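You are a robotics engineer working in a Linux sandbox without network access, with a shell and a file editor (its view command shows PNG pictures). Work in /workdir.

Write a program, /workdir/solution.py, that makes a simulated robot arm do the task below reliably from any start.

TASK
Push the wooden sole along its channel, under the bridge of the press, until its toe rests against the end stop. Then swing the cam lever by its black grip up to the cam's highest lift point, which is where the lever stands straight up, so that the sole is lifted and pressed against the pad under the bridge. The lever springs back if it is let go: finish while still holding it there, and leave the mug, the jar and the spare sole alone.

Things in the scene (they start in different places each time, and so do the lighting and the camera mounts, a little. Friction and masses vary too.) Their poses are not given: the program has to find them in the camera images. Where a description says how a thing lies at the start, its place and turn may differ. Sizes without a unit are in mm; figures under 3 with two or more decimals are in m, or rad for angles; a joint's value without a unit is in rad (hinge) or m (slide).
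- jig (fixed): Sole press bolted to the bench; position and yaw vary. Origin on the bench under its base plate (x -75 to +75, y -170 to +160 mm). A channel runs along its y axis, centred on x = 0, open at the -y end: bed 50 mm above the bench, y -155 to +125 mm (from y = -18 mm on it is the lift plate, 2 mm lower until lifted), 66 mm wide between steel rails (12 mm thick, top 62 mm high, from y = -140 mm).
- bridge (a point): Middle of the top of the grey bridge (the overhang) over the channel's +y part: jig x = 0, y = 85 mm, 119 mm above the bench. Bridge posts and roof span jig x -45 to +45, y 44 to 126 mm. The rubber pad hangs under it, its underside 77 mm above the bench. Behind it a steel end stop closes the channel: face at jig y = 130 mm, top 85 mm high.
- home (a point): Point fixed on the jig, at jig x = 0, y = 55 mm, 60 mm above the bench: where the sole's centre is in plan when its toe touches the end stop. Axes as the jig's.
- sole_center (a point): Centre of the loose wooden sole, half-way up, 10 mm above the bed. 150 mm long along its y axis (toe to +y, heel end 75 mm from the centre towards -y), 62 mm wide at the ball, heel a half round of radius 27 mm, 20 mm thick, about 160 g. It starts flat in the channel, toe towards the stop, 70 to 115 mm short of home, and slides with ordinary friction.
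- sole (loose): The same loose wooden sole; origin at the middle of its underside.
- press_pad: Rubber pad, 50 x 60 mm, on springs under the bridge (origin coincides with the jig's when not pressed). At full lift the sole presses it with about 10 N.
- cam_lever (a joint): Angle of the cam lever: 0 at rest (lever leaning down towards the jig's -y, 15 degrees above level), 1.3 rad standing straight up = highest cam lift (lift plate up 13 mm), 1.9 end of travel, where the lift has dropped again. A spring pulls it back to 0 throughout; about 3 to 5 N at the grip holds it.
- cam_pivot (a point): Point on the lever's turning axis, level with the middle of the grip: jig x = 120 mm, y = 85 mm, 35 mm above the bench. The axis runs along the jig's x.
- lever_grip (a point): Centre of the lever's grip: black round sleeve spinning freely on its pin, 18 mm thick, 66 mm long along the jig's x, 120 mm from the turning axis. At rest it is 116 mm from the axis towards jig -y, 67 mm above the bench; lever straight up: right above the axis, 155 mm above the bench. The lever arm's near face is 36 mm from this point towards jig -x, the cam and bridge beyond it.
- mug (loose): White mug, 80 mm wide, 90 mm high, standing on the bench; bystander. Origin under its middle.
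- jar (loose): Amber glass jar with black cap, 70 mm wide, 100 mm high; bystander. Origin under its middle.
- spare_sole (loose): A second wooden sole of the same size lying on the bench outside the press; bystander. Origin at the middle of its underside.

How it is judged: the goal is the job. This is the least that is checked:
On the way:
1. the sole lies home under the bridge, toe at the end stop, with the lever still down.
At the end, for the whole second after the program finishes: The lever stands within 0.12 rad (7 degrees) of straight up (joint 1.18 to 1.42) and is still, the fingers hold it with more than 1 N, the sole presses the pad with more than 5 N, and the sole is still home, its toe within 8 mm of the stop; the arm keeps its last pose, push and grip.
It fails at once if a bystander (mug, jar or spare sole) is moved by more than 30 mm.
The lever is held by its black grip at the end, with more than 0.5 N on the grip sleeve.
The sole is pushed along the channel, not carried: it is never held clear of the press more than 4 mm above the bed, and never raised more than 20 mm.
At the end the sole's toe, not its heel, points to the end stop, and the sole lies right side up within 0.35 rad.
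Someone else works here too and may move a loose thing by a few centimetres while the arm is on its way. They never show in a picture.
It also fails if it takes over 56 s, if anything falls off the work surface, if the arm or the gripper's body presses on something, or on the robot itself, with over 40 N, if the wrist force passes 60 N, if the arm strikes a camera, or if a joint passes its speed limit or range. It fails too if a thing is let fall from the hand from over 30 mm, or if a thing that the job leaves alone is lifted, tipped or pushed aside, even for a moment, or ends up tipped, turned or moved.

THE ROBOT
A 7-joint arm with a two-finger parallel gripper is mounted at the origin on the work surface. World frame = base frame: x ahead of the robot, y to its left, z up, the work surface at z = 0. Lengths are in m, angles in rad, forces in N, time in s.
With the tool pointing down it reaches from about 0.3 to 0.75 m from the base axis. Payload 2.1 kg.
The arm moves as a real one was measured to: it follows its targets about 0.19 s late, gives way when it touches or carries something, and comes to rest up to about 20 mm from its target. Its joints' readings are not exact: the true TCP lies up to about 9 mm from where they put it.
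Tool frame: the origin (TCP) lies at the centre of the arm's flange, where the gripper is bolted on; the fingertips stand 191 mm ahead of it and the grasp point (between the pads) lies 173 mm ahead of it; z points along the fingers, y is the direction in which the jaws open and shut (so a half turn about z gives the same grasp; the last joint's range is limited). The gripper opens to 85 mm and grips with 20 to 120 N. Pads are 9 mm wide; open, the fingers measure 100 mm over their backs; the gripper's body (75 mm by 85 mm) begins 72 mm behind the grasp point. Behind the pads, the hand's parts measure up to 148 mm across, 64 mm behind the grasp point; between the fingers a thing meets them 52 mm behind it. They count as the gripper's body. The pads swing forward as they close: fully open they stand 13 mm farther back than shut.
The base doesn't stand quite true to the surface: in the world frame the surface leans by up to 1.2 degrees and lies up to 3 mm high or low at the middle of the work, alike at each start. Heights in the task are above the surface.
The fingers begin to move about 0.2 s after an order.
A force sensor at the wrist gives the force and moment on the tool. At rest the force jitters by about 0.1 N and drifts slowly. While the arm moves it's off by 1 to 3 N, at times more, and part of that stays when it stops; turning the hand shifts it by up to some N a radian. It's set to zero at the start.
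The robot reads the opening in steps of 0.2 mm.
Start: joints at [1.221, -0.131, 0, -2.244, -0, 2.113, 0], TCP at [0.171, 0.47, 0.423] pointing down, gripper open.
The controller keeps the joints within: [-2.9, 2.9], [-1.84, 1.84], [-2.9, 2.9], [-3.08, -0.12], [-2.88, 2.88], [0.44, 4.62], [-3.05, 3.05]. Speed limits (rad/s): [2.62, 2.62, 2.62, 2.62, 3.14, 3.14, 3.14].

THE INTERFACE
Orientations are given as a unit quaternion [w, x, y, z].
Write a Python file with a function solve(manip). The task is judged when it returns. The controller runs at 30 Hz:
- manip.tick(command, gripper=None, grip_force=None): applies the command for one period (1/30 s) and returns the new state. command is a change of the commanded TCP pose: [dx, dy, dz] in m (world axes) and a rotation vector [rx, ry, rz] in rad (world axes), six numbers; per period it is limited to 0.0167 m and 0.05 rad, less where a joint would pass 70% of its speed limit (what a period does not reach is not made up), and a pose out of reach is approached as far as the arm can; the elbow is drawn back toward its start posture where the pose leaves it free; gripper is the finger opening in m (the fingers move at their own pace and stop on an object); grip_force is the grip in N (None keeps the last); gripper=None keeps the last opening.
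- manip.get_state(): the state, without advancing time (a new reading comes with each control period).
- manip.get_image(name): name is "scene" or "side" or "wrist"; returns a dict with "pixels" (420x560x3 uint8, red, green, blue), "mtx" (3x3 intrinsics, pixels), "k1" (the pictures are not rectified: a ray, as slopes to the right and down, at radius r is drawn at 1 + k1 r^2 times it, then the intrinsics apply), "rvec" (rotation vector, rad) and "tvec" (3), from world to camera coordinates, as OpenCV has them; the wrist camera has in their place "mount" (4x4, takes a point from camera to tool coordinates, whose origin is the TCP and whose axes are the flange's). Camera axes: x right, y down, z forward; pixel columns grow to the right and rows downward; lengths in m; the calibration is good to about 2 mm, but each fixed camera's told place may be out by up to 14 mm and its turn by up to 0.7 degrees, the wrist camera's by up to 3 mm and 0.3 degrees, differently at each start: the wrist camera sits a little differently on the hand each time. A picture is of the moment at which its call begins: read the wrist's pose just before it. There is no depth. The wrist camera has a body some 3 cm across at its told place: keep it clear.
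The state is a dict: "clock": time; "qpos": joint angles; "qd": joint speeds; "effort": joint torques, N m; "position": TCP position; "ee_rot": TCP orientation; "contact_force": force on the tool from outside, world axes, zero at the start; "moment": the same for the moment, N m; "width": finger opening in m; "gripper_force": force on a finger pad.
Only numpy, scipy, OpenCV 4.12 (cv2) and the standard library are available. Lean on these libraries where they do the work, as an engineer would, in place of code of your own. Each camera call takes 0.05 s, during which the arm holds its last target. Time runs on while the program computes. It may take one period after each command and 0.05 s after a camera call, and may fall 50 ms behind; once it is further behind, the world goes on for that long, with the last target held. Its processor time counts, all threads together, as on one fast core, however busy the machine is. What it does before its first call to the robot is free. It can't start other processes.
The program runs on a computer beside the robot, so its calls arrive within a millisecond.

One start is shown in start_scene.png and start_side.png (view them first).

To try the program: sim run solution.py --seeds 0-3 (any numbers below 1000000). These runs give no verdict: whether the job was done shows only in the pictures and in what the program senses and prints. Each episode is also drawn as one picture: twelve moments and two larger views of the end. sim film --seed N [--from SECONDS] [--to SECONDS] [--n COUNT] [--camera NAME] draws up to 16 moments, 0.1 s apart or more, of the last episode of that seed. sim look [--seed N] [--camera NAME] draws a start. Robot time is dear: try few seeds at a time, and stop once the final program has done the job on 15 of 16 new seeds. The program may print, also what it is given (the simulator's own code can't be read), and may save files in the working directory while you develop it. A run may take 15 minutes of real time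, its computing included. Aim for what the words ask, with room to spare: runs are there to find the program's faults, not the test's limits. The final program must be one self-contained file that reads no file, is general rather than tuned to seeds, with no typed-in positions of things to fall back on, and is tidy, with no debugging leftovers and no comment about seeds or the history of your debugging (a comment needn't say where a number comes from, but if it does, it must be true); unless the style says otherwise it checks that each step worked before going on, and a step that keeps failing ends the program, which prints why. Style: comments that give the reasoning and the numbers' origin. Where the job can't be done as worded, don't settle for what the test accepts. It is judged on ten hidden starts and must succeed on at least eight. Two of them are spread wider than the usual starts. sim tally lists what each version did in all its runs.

View /workdir/start_scene.png

View /workdir/start_side.png

```bash
cd /workdir; ls -la; sim --help; sim run --help; sim look --help; sim film --help; nproc; python3 -c "import cv2,scipy,sys;print(cv2.__version__,scipy.__version__,sys.version)"
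```

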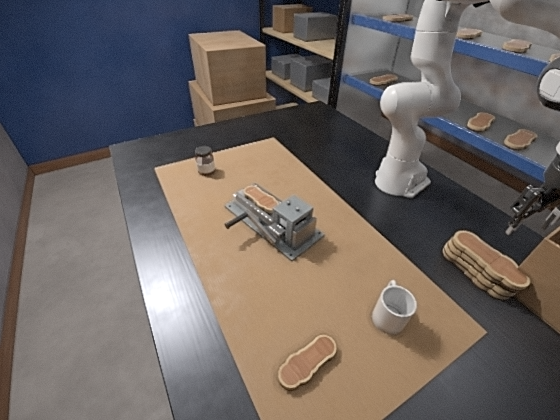

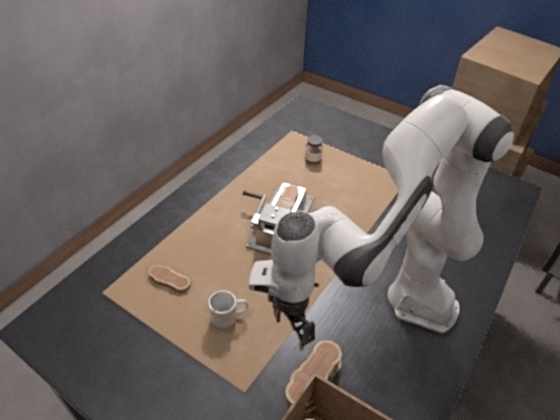

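```text
total 664
drwxr-xr-x  3 agent agent   4096 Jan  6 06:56 .
drwxr-xr-x 23 root  root    4096 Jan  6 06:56 ..
drwxr-xr-x  2 agent agent   4096 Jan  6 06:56 pics
-rw-r--r--  1 agent agent 354770 Jan  1  1970 start_scene.png
-rw-r--r--  1 agent agent 308940 Jan  1  1970 start_side.png
usage: sim [-h] {run,look,film,tally} ...

positional arguments:
  {run,look,film,tally}

options:
  -h, --help            show this help message and exit
usage: sim run [-h] [--seeds SEEDS] [--film] program

positional arguments:
  program

options:
  -h, --help     show this help message and exit
  --seeds SEEDS
  --film
usage: sim look [-h] [--seed SEED] [--camera CAMERA]

options:
  -h, --help       show this help message and exit
  --seed SEED
  --camera CAMERA
usage: sim film [-h] [--seed SEED] [--from START] [--to STOP] [--n N]
                [--camera CAMERA]

options:
  -h, --help       show this help message and exit
  --seed SEED
  --from START
  --to STOP
  --n N
  --camera CAMERA
4
4.12.0 1.16.1 3.13.15 (main, Aug  5 2026, 12:25:43) [GCC 15.3.0]
```

```bash
cd /workdir; for s in 0 1 2 3 4 5; do sim look --seed $s; done; sim look --seed 0 --camera wrist; ls pics; python3 -c "import matplotlib" ; python3 -c "import mujoco"; pip list 2>/dev/null
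```

```text
picture: /workdir/pics/look_1.png
picture: /workdir/pics/look_2.png
picture: /workdir/pics/look_3.png
picture: /workdir/pics/look_4.png
picture: /workdir/pics/look_5.png
picture: /workdir/pics/look_6.png
picture: /workdir/pics/look_7.png
look_1.png
look_2.png
look_3.png
look_4.png
look_5.png
look_6.png
look_7.png
Traceback (most recent call last):
  File "<string>", line 1, in <module>
    import matplotlib
ModuleNotFoundError: No module named 'matplotlib'
```

```bash
cd /workdir; python3 -c "
import cv2,numpy as np
im=[cv2.imread(f'pics/look_{i}.png') for i in range(1,8)]
print([i.shape for i in im])
im=[cv2.resize(i,(560,420)) for i in im]
cv2.imwrite('m.png',np.vstack([np.hstack(im[:3]),np.hstack(im[3:6])]))"
```

View /workdir/m.png

View /workdir/pics/look_7.png

```text
[(420, 560, 3), (420, 560, 3), (420, 560, 3), (420, 560, 3), (420, 560, 3), (420, 560, 3), (420, 560, 3)]
```

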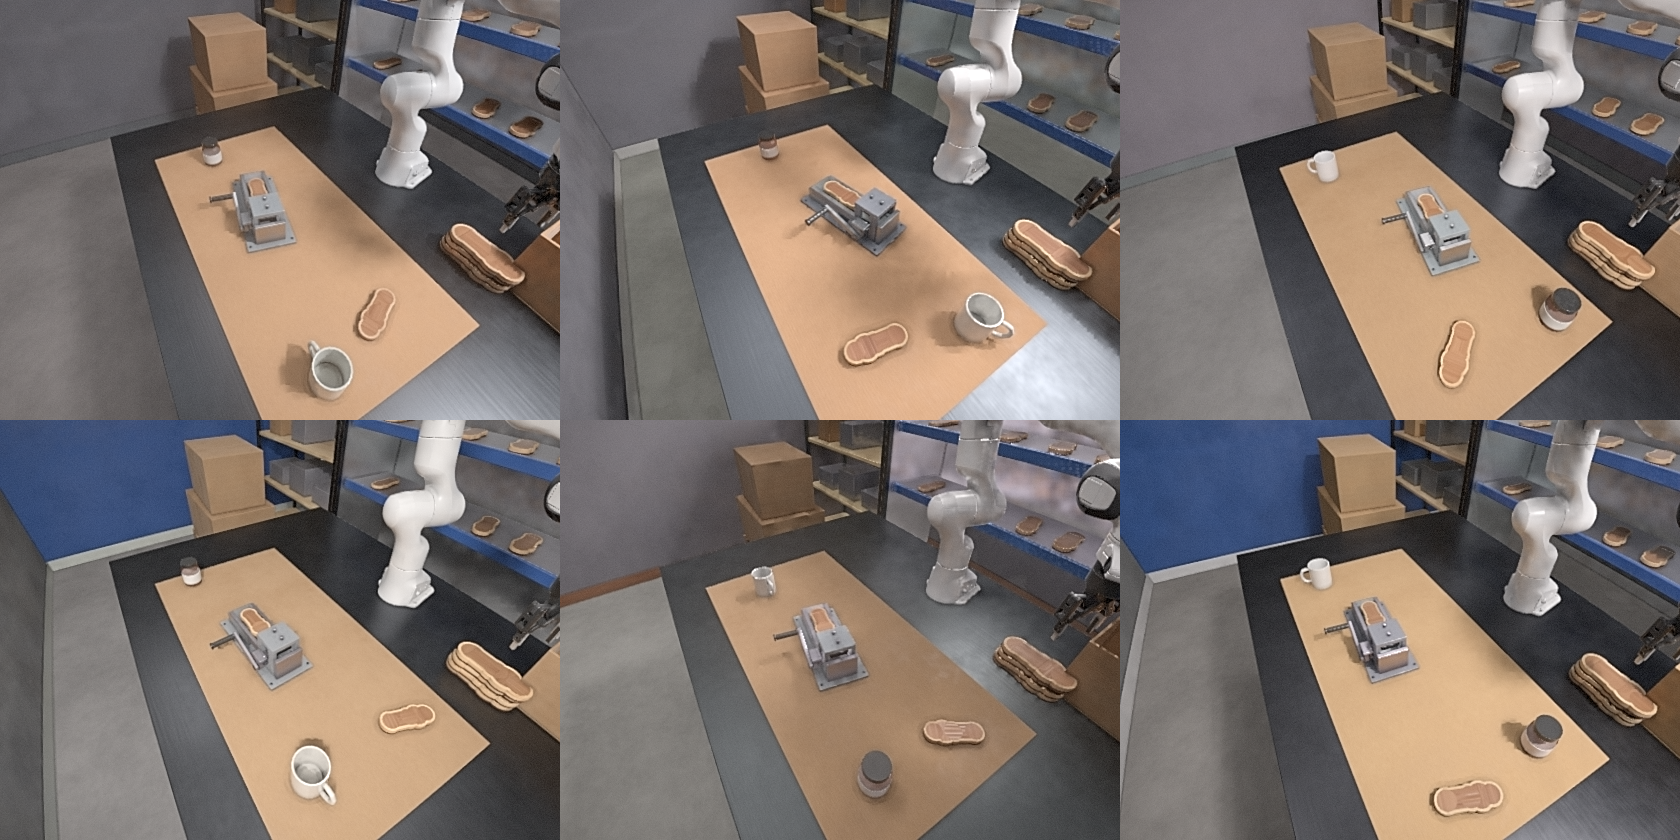

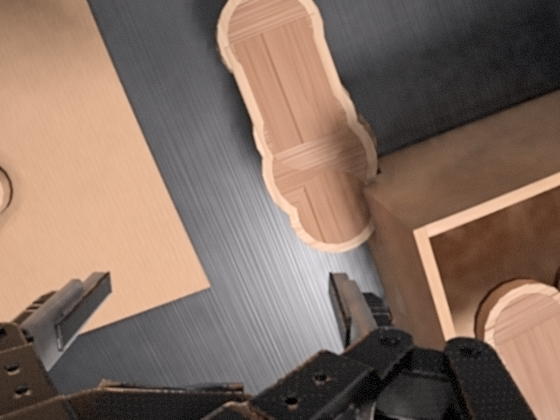

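```bash
cd /workdir; mkdir -p d; cat > ex1.py <<'E'
import numpy as np, cv2, pickle, time
from scipy.spatial.transform import Rotation as R
np.set_printoptions(precision=4,suppress=True)
def rot(s):
    q=s['ee_rot']; return R.from_quat([q[1],q[2],q[3],q[0]])
def solve(m):
    s=m.get_state(); print(s)
    out=[]
    for n in ['scene','side','wrist']:
        im=m.get_image(n); print(n,{k:v for k,v in im.items() if k!='pixels'}); out.append((n,s,im))
    print(rot(s).as_matrix())
    pickle.dump(out,open(f'd/a{int(time.time()*10)%1000000}.pkl','wb'))
E
sim run ex1.py --seeds 0
```

```text
seed 0: ran (1.45 s)
  peaks (forces smoothed over 0.04 s; joint_speed as a share of its limit): {'wrist_N': 0.04, 'joint_speed': 0.0}
  printed:
    {'clock': 0.0, 'qpos': array([ 1.221 , -0.1283,  0.    , -2.2448, -0.    ,  2.1126,  0.0001]), 'qd': array([-0.0009, -0.0002, -0.0005,  0.0002,  0.0006,  0.0015, -0.0001]), 'effort': array([  0.3187, -26.6618,   0.2421,  23.5845,   0.6937,   2.5215,
            -0.0164]), 'position': array([0.1713, 0.4697, 0.4208]), 'ee_rot': array([ 0.0011,  0.8194,  0.5733, -0.0016]), 'contact_force': array([0., 0., 0.]), 'moment': array([-0.0019, -0.0012, -0.0029]), 'gripper_force': 0.0, 'width': 0.085466}
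    scene {'mtx': array([[286.6174,   0.    , 281.0538],
           [  0.    , 286.6174, 208.7045],
           [  0.    ,   0.    ,   1.    ]]), 'k1': -0.04470464971200443, 'rvec': array([ 0.6938,  2.651 , -1.0905]), 'tvec': array([ 0.4304, -0.1267,  1.1183])}
    side {'mtx': array([[475.3866,   0.    , 268.1411],
           [  0.    , 475.3866, 217.3891],
           [  0.    ,   0.    ,   1.    ]]), 'k1': -0.11447450172438808, 'rvec': array([ 0.7838, -2.5878,  1.1258]), 'tvec': array([0.4419, 0.2528, 1.4664])}
    wrist {'mtx': array([[436.1524,   0.    , 276.5294],
           [  0.    , 436.1524, 208.4927],
           [  0.    ,   0.    ,   1.    ]]), 'k1': -0.13386195021441588, 'mount': array([[-0.0013,  0.9724,  0.2332, -0.0657],
           [-1.    , -0.0012, -0.0004, -0.024 ],
           [-0.0001, -0.2332,  0.9724,  0.0205],
           [ 0.    ,  0.    ,  0.    ,  1.    ]])}
    [[ 0.3427  0.9394 -0.0013]
     [ 0.9394 -0.3427 -0.0037]
     [-0.0039  0.     -1.    ]]
1 run
```

```bash
cd /workdir; cat > ex1.py <<'E'
import numpy as np, cv2, pickle, time
from scipy.spatial.transform import Rotation as R
np.set_printoptions(precision=4,suppress=True)
def rot(s):
    q=s['ee_rot']; return R.from_quat([q[1],q[2],q[3],q[0]])
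def solve(m):
    s=m.get_state()
    out=[]
    for n in ['scene','side']:
        im=m.get_image(n); out.append((n,s,im))
    p=s['position'].copy(); r=rot(s)
    def go(P,yaw,T,g=None):
        nonlocal p,r
        Rg=R.from_euler('z',yaw)*R.from_euler('x',np.pi)
        dp=np.array(P)-p; dr=(Rg*r.inv()).as_rotvec(); n=int(T*30); u0=0
        for i in range(1,n+1):
            t=i/n; u=t**3*(10-15*t+6*t*t)
            s=m.tick(np.r_[dp,dr]*(u-u0),gripper=g); u0=u
        p=np.array(P); r=Rg
        for i in range(24):
            s=m.tick(np.zeros(6))
            if i in(6,12,23): print(i,(s['position']-p)*1e3,(rot(s)*r.inv()).as_rotvec(),s['contact_force'])
        s=m.get_state(); out.append(('wrist',s,m.get_image('wrist')))
    go([.52,0,.52],0,2.5)
    for n in ['scene','side']:
        im=m.get_image(n); out.append((n,s,im))
    go([.55,0,.42],0,1.0,0)
    go([.55,-.08,.36],0,1.0)
    pickle.dump(out,open(f'd/b{int(time.time()*10)%1000000}.pkl','wb'))
E
rm d/*; sim run ex1.py --seeds 0-1; python3 -c "
import pickle,glob,cv2,numpy as np
rows=[]
for f in sorted(glob.glob('d/b*')):
    o=pickle.load(open(f,'rb')); rows.append(np.hstack([i['pixels'][...,::-1] for n,s,i in o if n=='wrist']))
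cv2.imwrite('m.png',np.vstack(rows))"
```

View /workdir/m.png

```text
seed 0: ran (8.55 s)
  peaks (forces smoothed over 0.04 s; joint_speed as a share of its limit): {'wrist_N': 1.09, 'joint_speed': 0.24}
  printed:
    6 [-3.4582 -1.1331 -5.4989] [-0.0029 -0.0206  0.0128] [ 5.3691 -5.1675  0.0787]
    12 [-3.6512 -0.0984 -4.8975] [-0.0036 -0.0206  0.0116] [ 5.4328 -5.4558  0.1004]
    23 [-3.8503 -0.1124 -4.5537] [-0.0047 -0.0207  0.0064] [ 5.3197 -5.4364  0.1319]
    6 [ 0.3961  1.7403 -3.9658] [-0.018   0.0138 -0.0154] [ 5.3154 -5.5945 -0.3092]
    12 [ 0.4829  1.4819 -3.9876] [-0.0176  0.0132 -0.0158] [ 5.3132 -5.4065 -0.1063]
    23 [ 0.5179  1.5071 -4.0078] [-0.017   0.013  -0.0156] [ 5.3224 -5.3431  0.2177]
    6 [-0.2218  0.4636 -1.5684] [-0.0146  0.0143 -0.0157] [ 5.2267 -5.4592 -0.0157]
    12 [ 0.0197  1.5981 -1.5599] [-0.0139  0.0137 -0.0136] [ 5.101  -5.3687  0.0874]
    23 [ 0.0197  1.4673 -1.7473] [-0.012   0.0136 -0.0137] [ 5.173  -5.2629 -0.116 ]
seed 1: ran (8.55 s)
  peaks (forces smoothed over 0.04 s; joint_speed as a share of its limit): {'wrist_N': 1.09, 'joint_speed': 0.24}
  printed:
    6 [-3.4679 -1.171  -5.4412] [-0.0028 -0.0206  0.0127] [-5.0828  0.1013 -0.1341]
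    12 [-3.6541 -0.1388 -4.8594] [-0.0036 -0.0206  0.0115] [-5.0215  0.1053 -0.0361]
    23 [-3.8599 -0.1346 -4.5202] [-0.0048 -0.0207  0.0062] [-5.2136 -0.0547  0.2078]
    6 [ 0.3795  1.7236 -3.9697] [-0.0181  0.0139 -0.0155] [-4.9197  0.0997  0.063 ]
    12 [ 0.4866  1.4573 -3.9197] [-0.0176  0.0131 -0.0158] [-5.3246 -0.2883  0.4668]
    23 [ 0.5089  1.5035 -3.9897] [-0.017   0.0131 -0.0156] [-5.109   0.0504  0.2618]
    6 [-0.2183  0.458  -1.5004] [-0.0146  0.0143 -0.0157] [-4.8118  0.0407  0.1589]
    12 [-0.0005  1.5881 -1.5387] [-0.0139  0.0138 -0.0137] [-5.0844  0.1785 -0.0979]
    23 [ 0.0441  1.4893 -1.702 ] [-0.012   0.0135 -0.0137] [-5.098  -0.068   0.1192]
seed 0 drawn, picture: /workdir/pics/film_3_0.png
seed 1 drawn, picture: /workdir/pics/film_3_1.png
2 run
```

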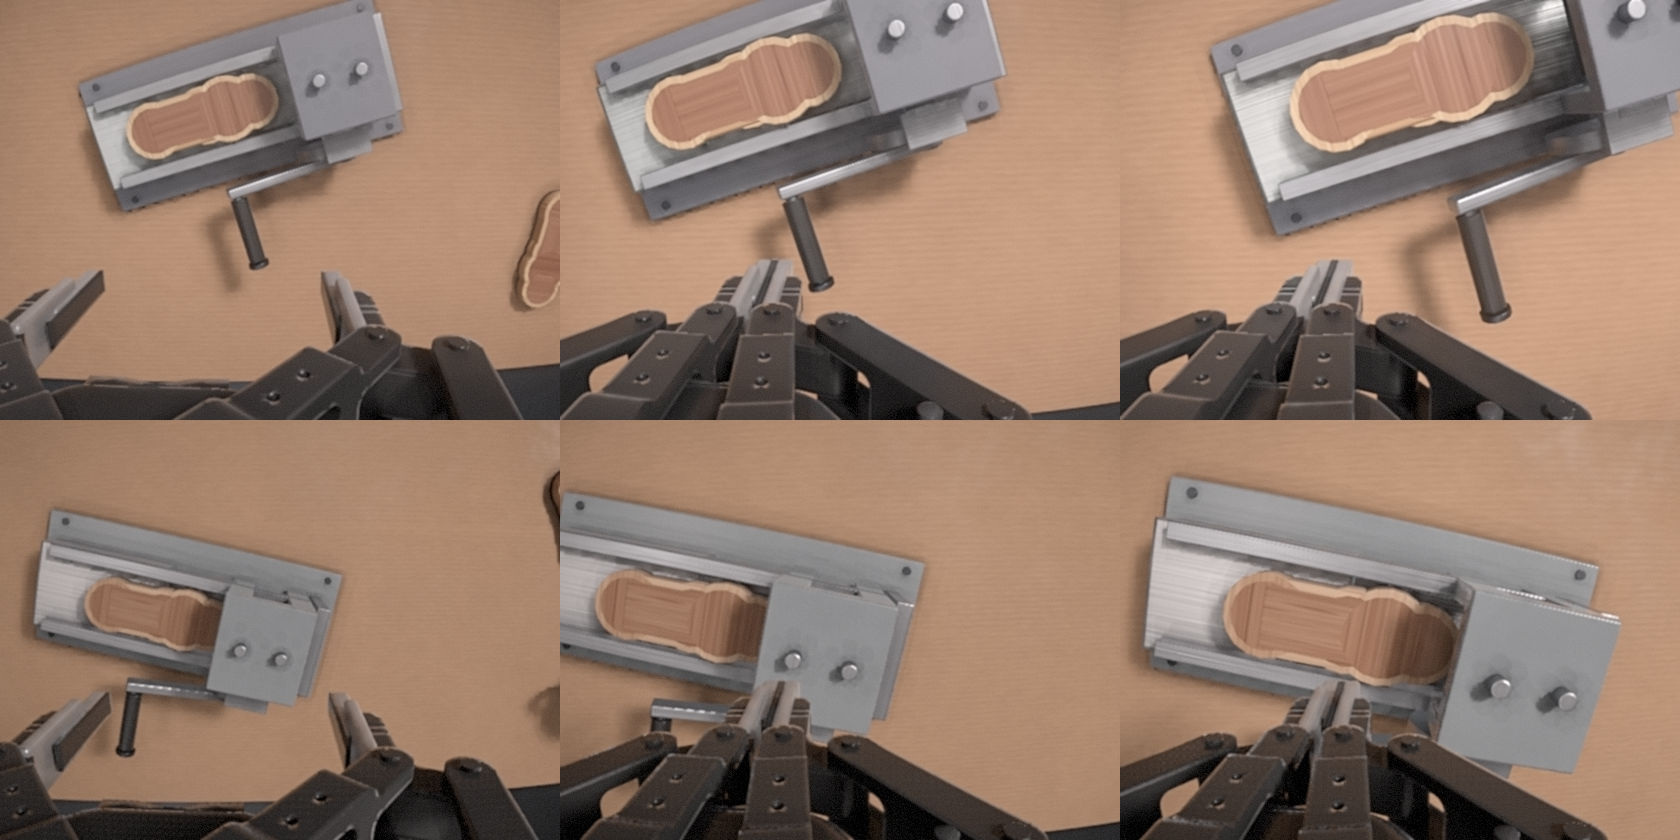

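```bash
cd /workdir; python3 -c "
import pickle,glob,cv2,numpy as np
for k,f in enumerate(sorted(glob.glob('d/b*'))):
    o=pickle.load(open(f,'rb')); w=[i['pixels'][...,::-1] for n,s,i in o if n=='wrist']
    cv2.imwrite(f'z{k}.png',cv2.resize(w[0][:,:],None,fx=3,fy=3,interpolation=cv2.INTER_CUBIC))
    if k==0: cv2.imwrite('z2.png',np.vstack([np.hstack([cv2.resize(i['pixels'][120:300,180:400,::-1],None,fx=3.5,fy=3.5,interpolation=cv2.INTER_CUBIC) for n,s,i in pickle.load(open(g,'rb'))[:2]]) for g in sorted(glob.glob('d/b*'))]))
"
```

View /workdir/z0.png

View /workdir/z1.png

View /workdir/z2.png

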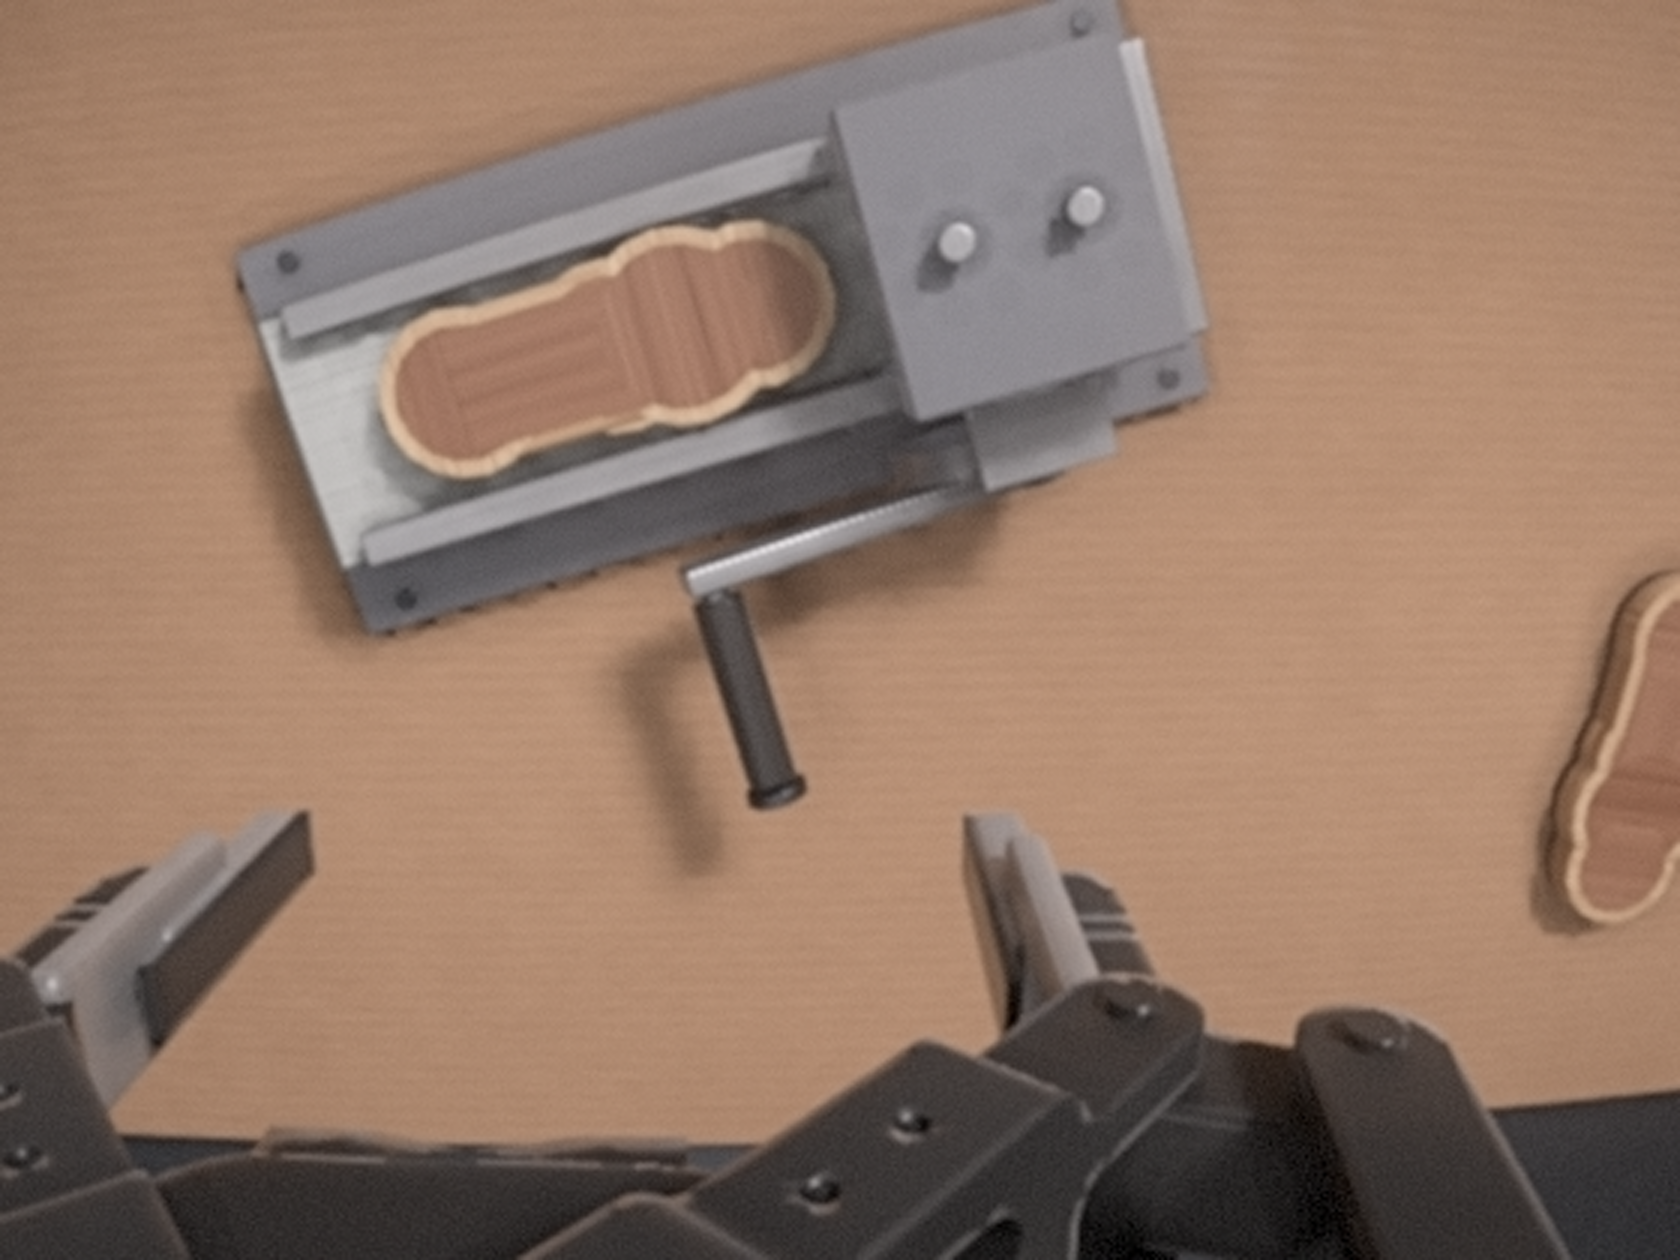

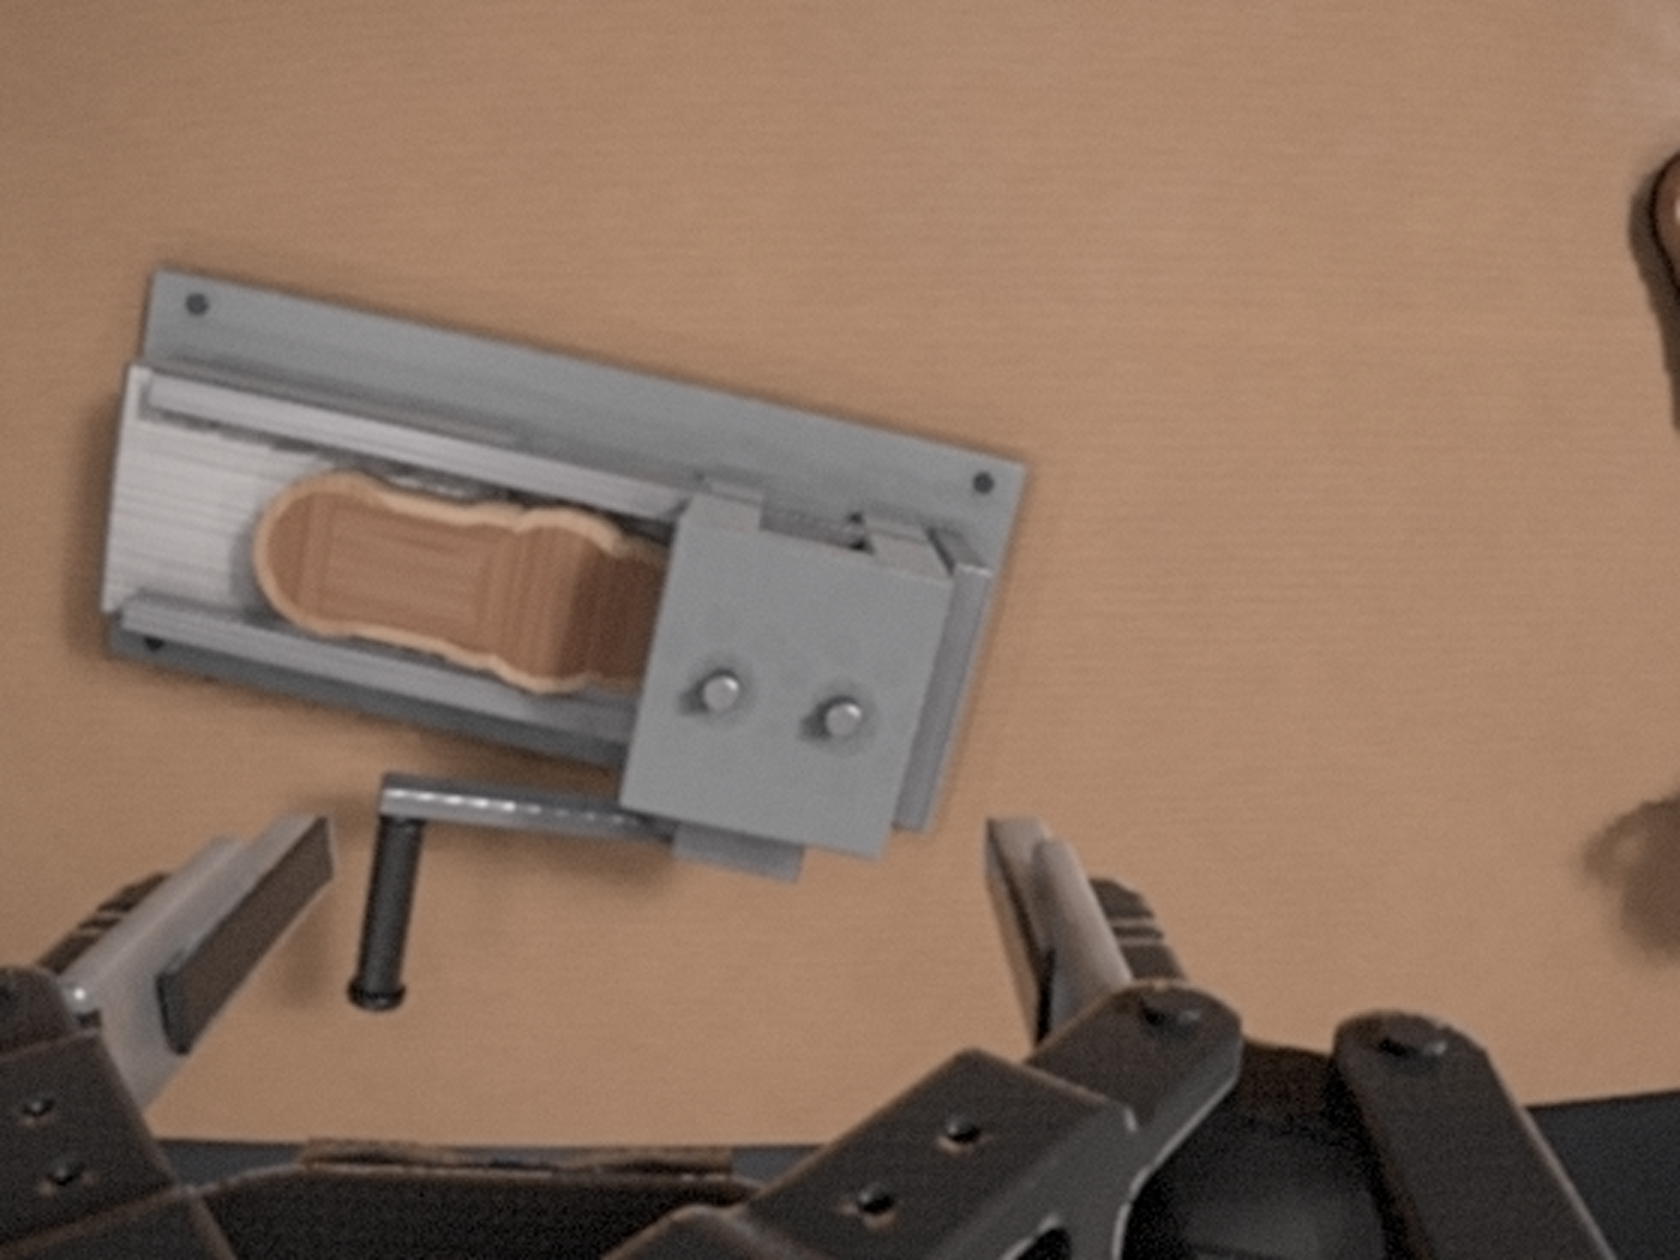

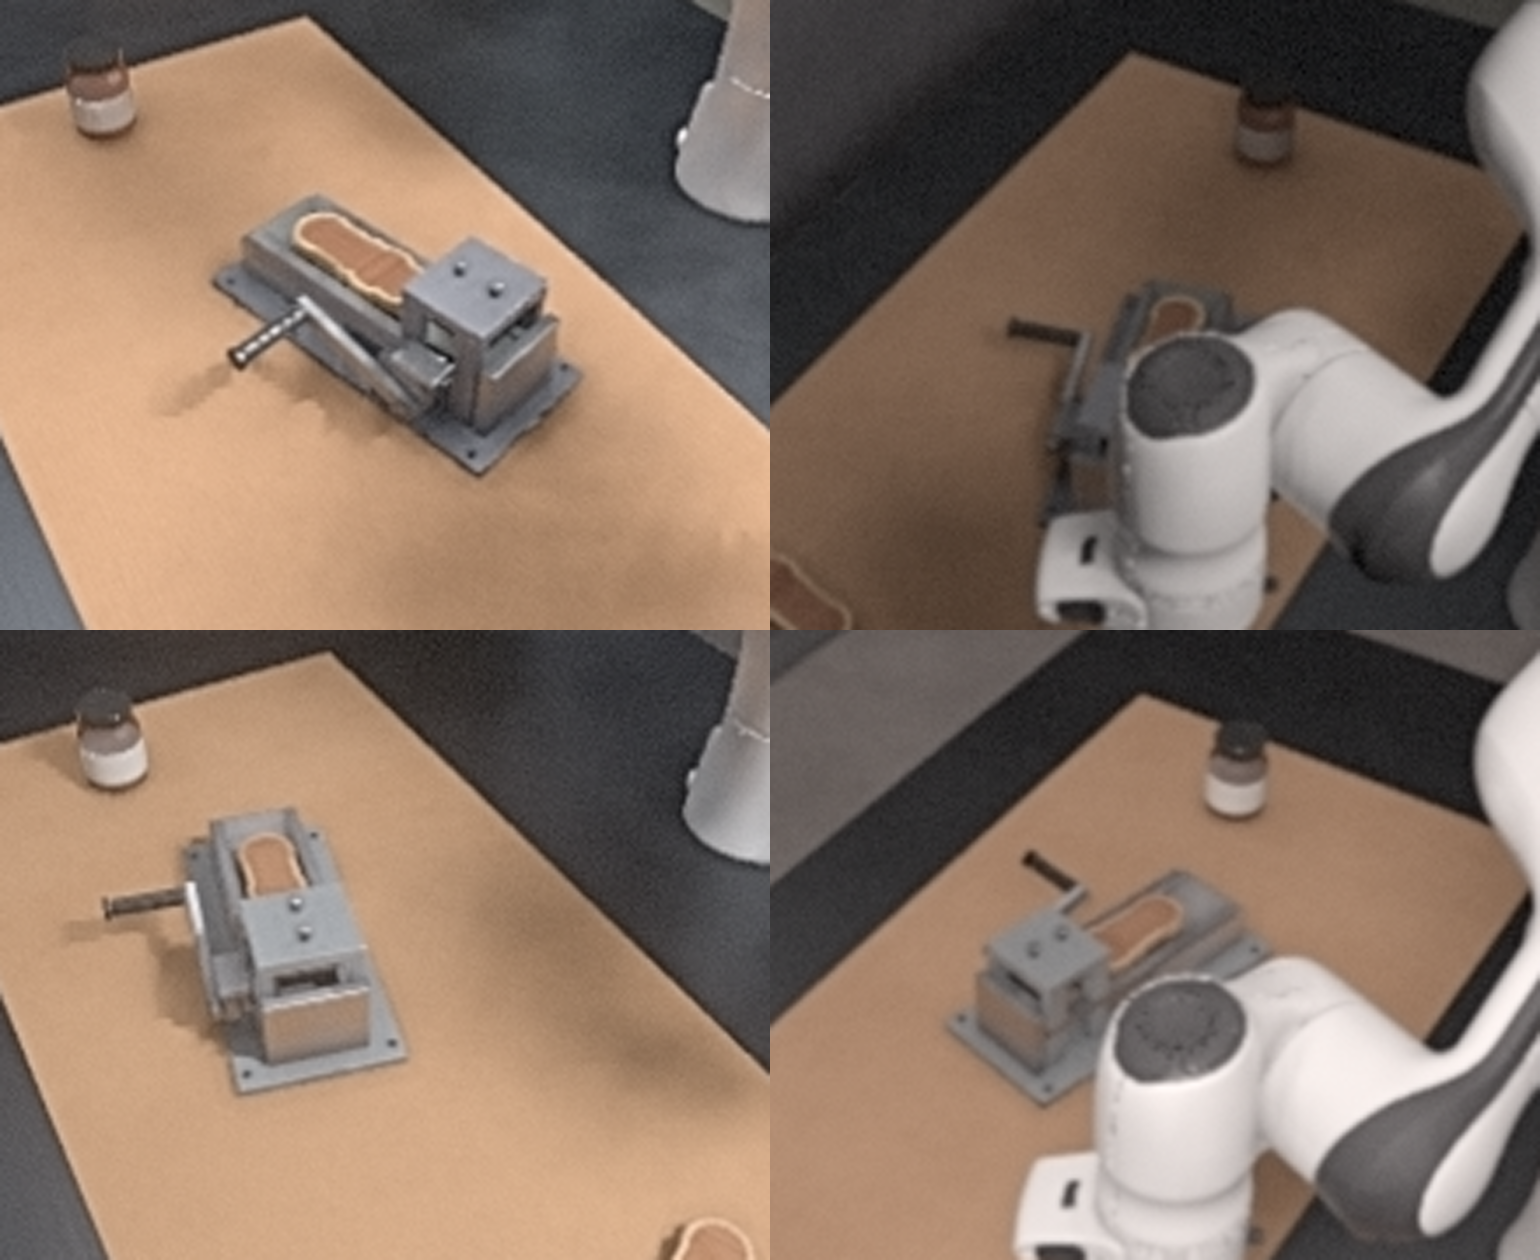

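```bash
cd /workdir; cat > meas.py <<'E'
import pickle,glob,cv2,numpy as np
from scipy.spatial.transform import Rotation as R
from scipy.optimize import least_squares
np.set_printoptions(precision=4,suppress=True)
def cam(s,im):
    q=s['ee_rot']; T=np.eye(4); T[:3,:3]=R.from_quat([q[1],q[2],q[3],q[0]]).as_matrix(); T[:3,3]=s['position']
    return np.linalg.inv(T@im['mount'])
def proj(P,C,im):
    c=P@C[:3,:3].T+C[:3,3]; n=c[:,:2]/c[:,2:]; n=n*(1+im['k1']*(n**2).sum(1,keepdims=True)); return n*im['mtx'][0,0]+im['mtx'][:2,2]
V=[]
for f in sorted(glob.glob('d/b*')):
    o=pickle.load(open(f,'rb')); n,s,im=o[2]; V.append((cam(s,im),im))
def pts(u):
    t,bx,by0,by1,bz,sy,tx,ty0,ty1,tz,py0,py1,pz,gx=u
    A=[((-75,-170,t),(237,255)),((75,-170,t),(368,632)),((75,160,t),(1211,388)),((-45,44,119),(833,110)),((45,44,119),(917,421)),((45,126,119),(1190,338)),
     ((-bx,by0,bz),(288,262)),((bx,by0,bz),(406,598)),((bx,by1,bz),(1168,377)),((-bx,by1,bz),(1081,21)),((-33,-140,62),(293,339)),((45,-140,62),(370,565)),((-45,-155,50),(259,321)),((45,-155,50),(345,568)),
     ((-45,sy,85),(1141,40)),((45,sy,85),(1208,326)),((tx,ty0,tz),(988,490)),((tx,ty1,tz),(1116,452)),((0,py0,pz),(957,241)),((0,py1,pz),(1085,204)),((gx,-31,67),(777,792))]
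    B=[((-75,-170,t),(155,268)),((-75,160,t),(1027,465)),((75,-170,t),(107,655)),((45,44,119),(620,803)),((45,126,119),(882,858)),((-45,126,119),(950,580)),((-45,44,119),(680,520)),
     ((-bx,by0,bz),(197,304)),((-bx,by1,bz),(983,483)),((-45,-155,50),(131,366)),((45,-155,50),(102,610)),((-33,-140,62),(149,405)),((-45,sy,85),(990,570)),((45,sy,85),(930,832)),((tx,ty0,tz),(673,855)),((tx,ty1,tz),(798,881)),((0,py0,pz),(721,691)),((0,py1,pz),(843,717)),((gx,-31,67),(377,994))]
    return A,B
def res(x):
    r=[]
    for k,L in enumerate(pts(x[12:])):
        p=x[6*k:6*k+6]; P=R.from_rotvec(p[3:]).apply(np.array([a for a,b in L])/1e3)+p[:3]
        r.append((proj(P,*V[k])-((np.array([b for a,b in L])+.5)/3-.5)).ravel())
    return np.concatenate(r)
s=least_squares(res,np.r_[.5,0,0,0,0,.3,.5,0,0,0,0,-.2,10,60,-155,145,12,140,80,60,110,50,65,105,130,155],x_scale='jac')
print(s.x[:6],s.x[6:12],s.x[12:].round(1),s.fun.round(1))
E
python3 meas.py
```

```text
[ 0.4602 -0.0129  0.0005 -0.0395 -0.0208  0.2871] [ 0.5525 -0.0788  0.0064 -0.0331 -0.0265 -0.2247] [  10.7   65.4 -151.1  146.    12.4  143.4   77.4   63.6  107.4   74.3
   66.8  103.2  129.4  159.6] [-0.8 -0.9  0.6  1.1 -1.1  1.2 -1.2 -1.2 -0.2 -0.3 -0.   1.5  0.1 -0.3
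 -0.1  0.3 -0.1 -0.1 -0.2  0.3  0.9  0.3  1.4 -0.5 -0.8 -0.8  0.1  0.5
  0.  -0.6  0.7 -0.1 -0.1 -0.2  0.3  0.2 -0.1 -0.1 -0.2  0.4  1.  -0.4
 -0.1  0.4 -0.3  0.2  0.3 -0.2 -0.5  0.4 -0.5  0.3  1.3 -0.  -0.4 -0.9
 -0.1  0.4  0.4 -0.2 -0.1 -1.4 -0.1  0.7  0.5  0.9  1.1  0.3 -2.  -1.2
  0.1 -0.  -0.2 -0.1  0.1  0.   0.3  0.3  0.3  0.1]
```

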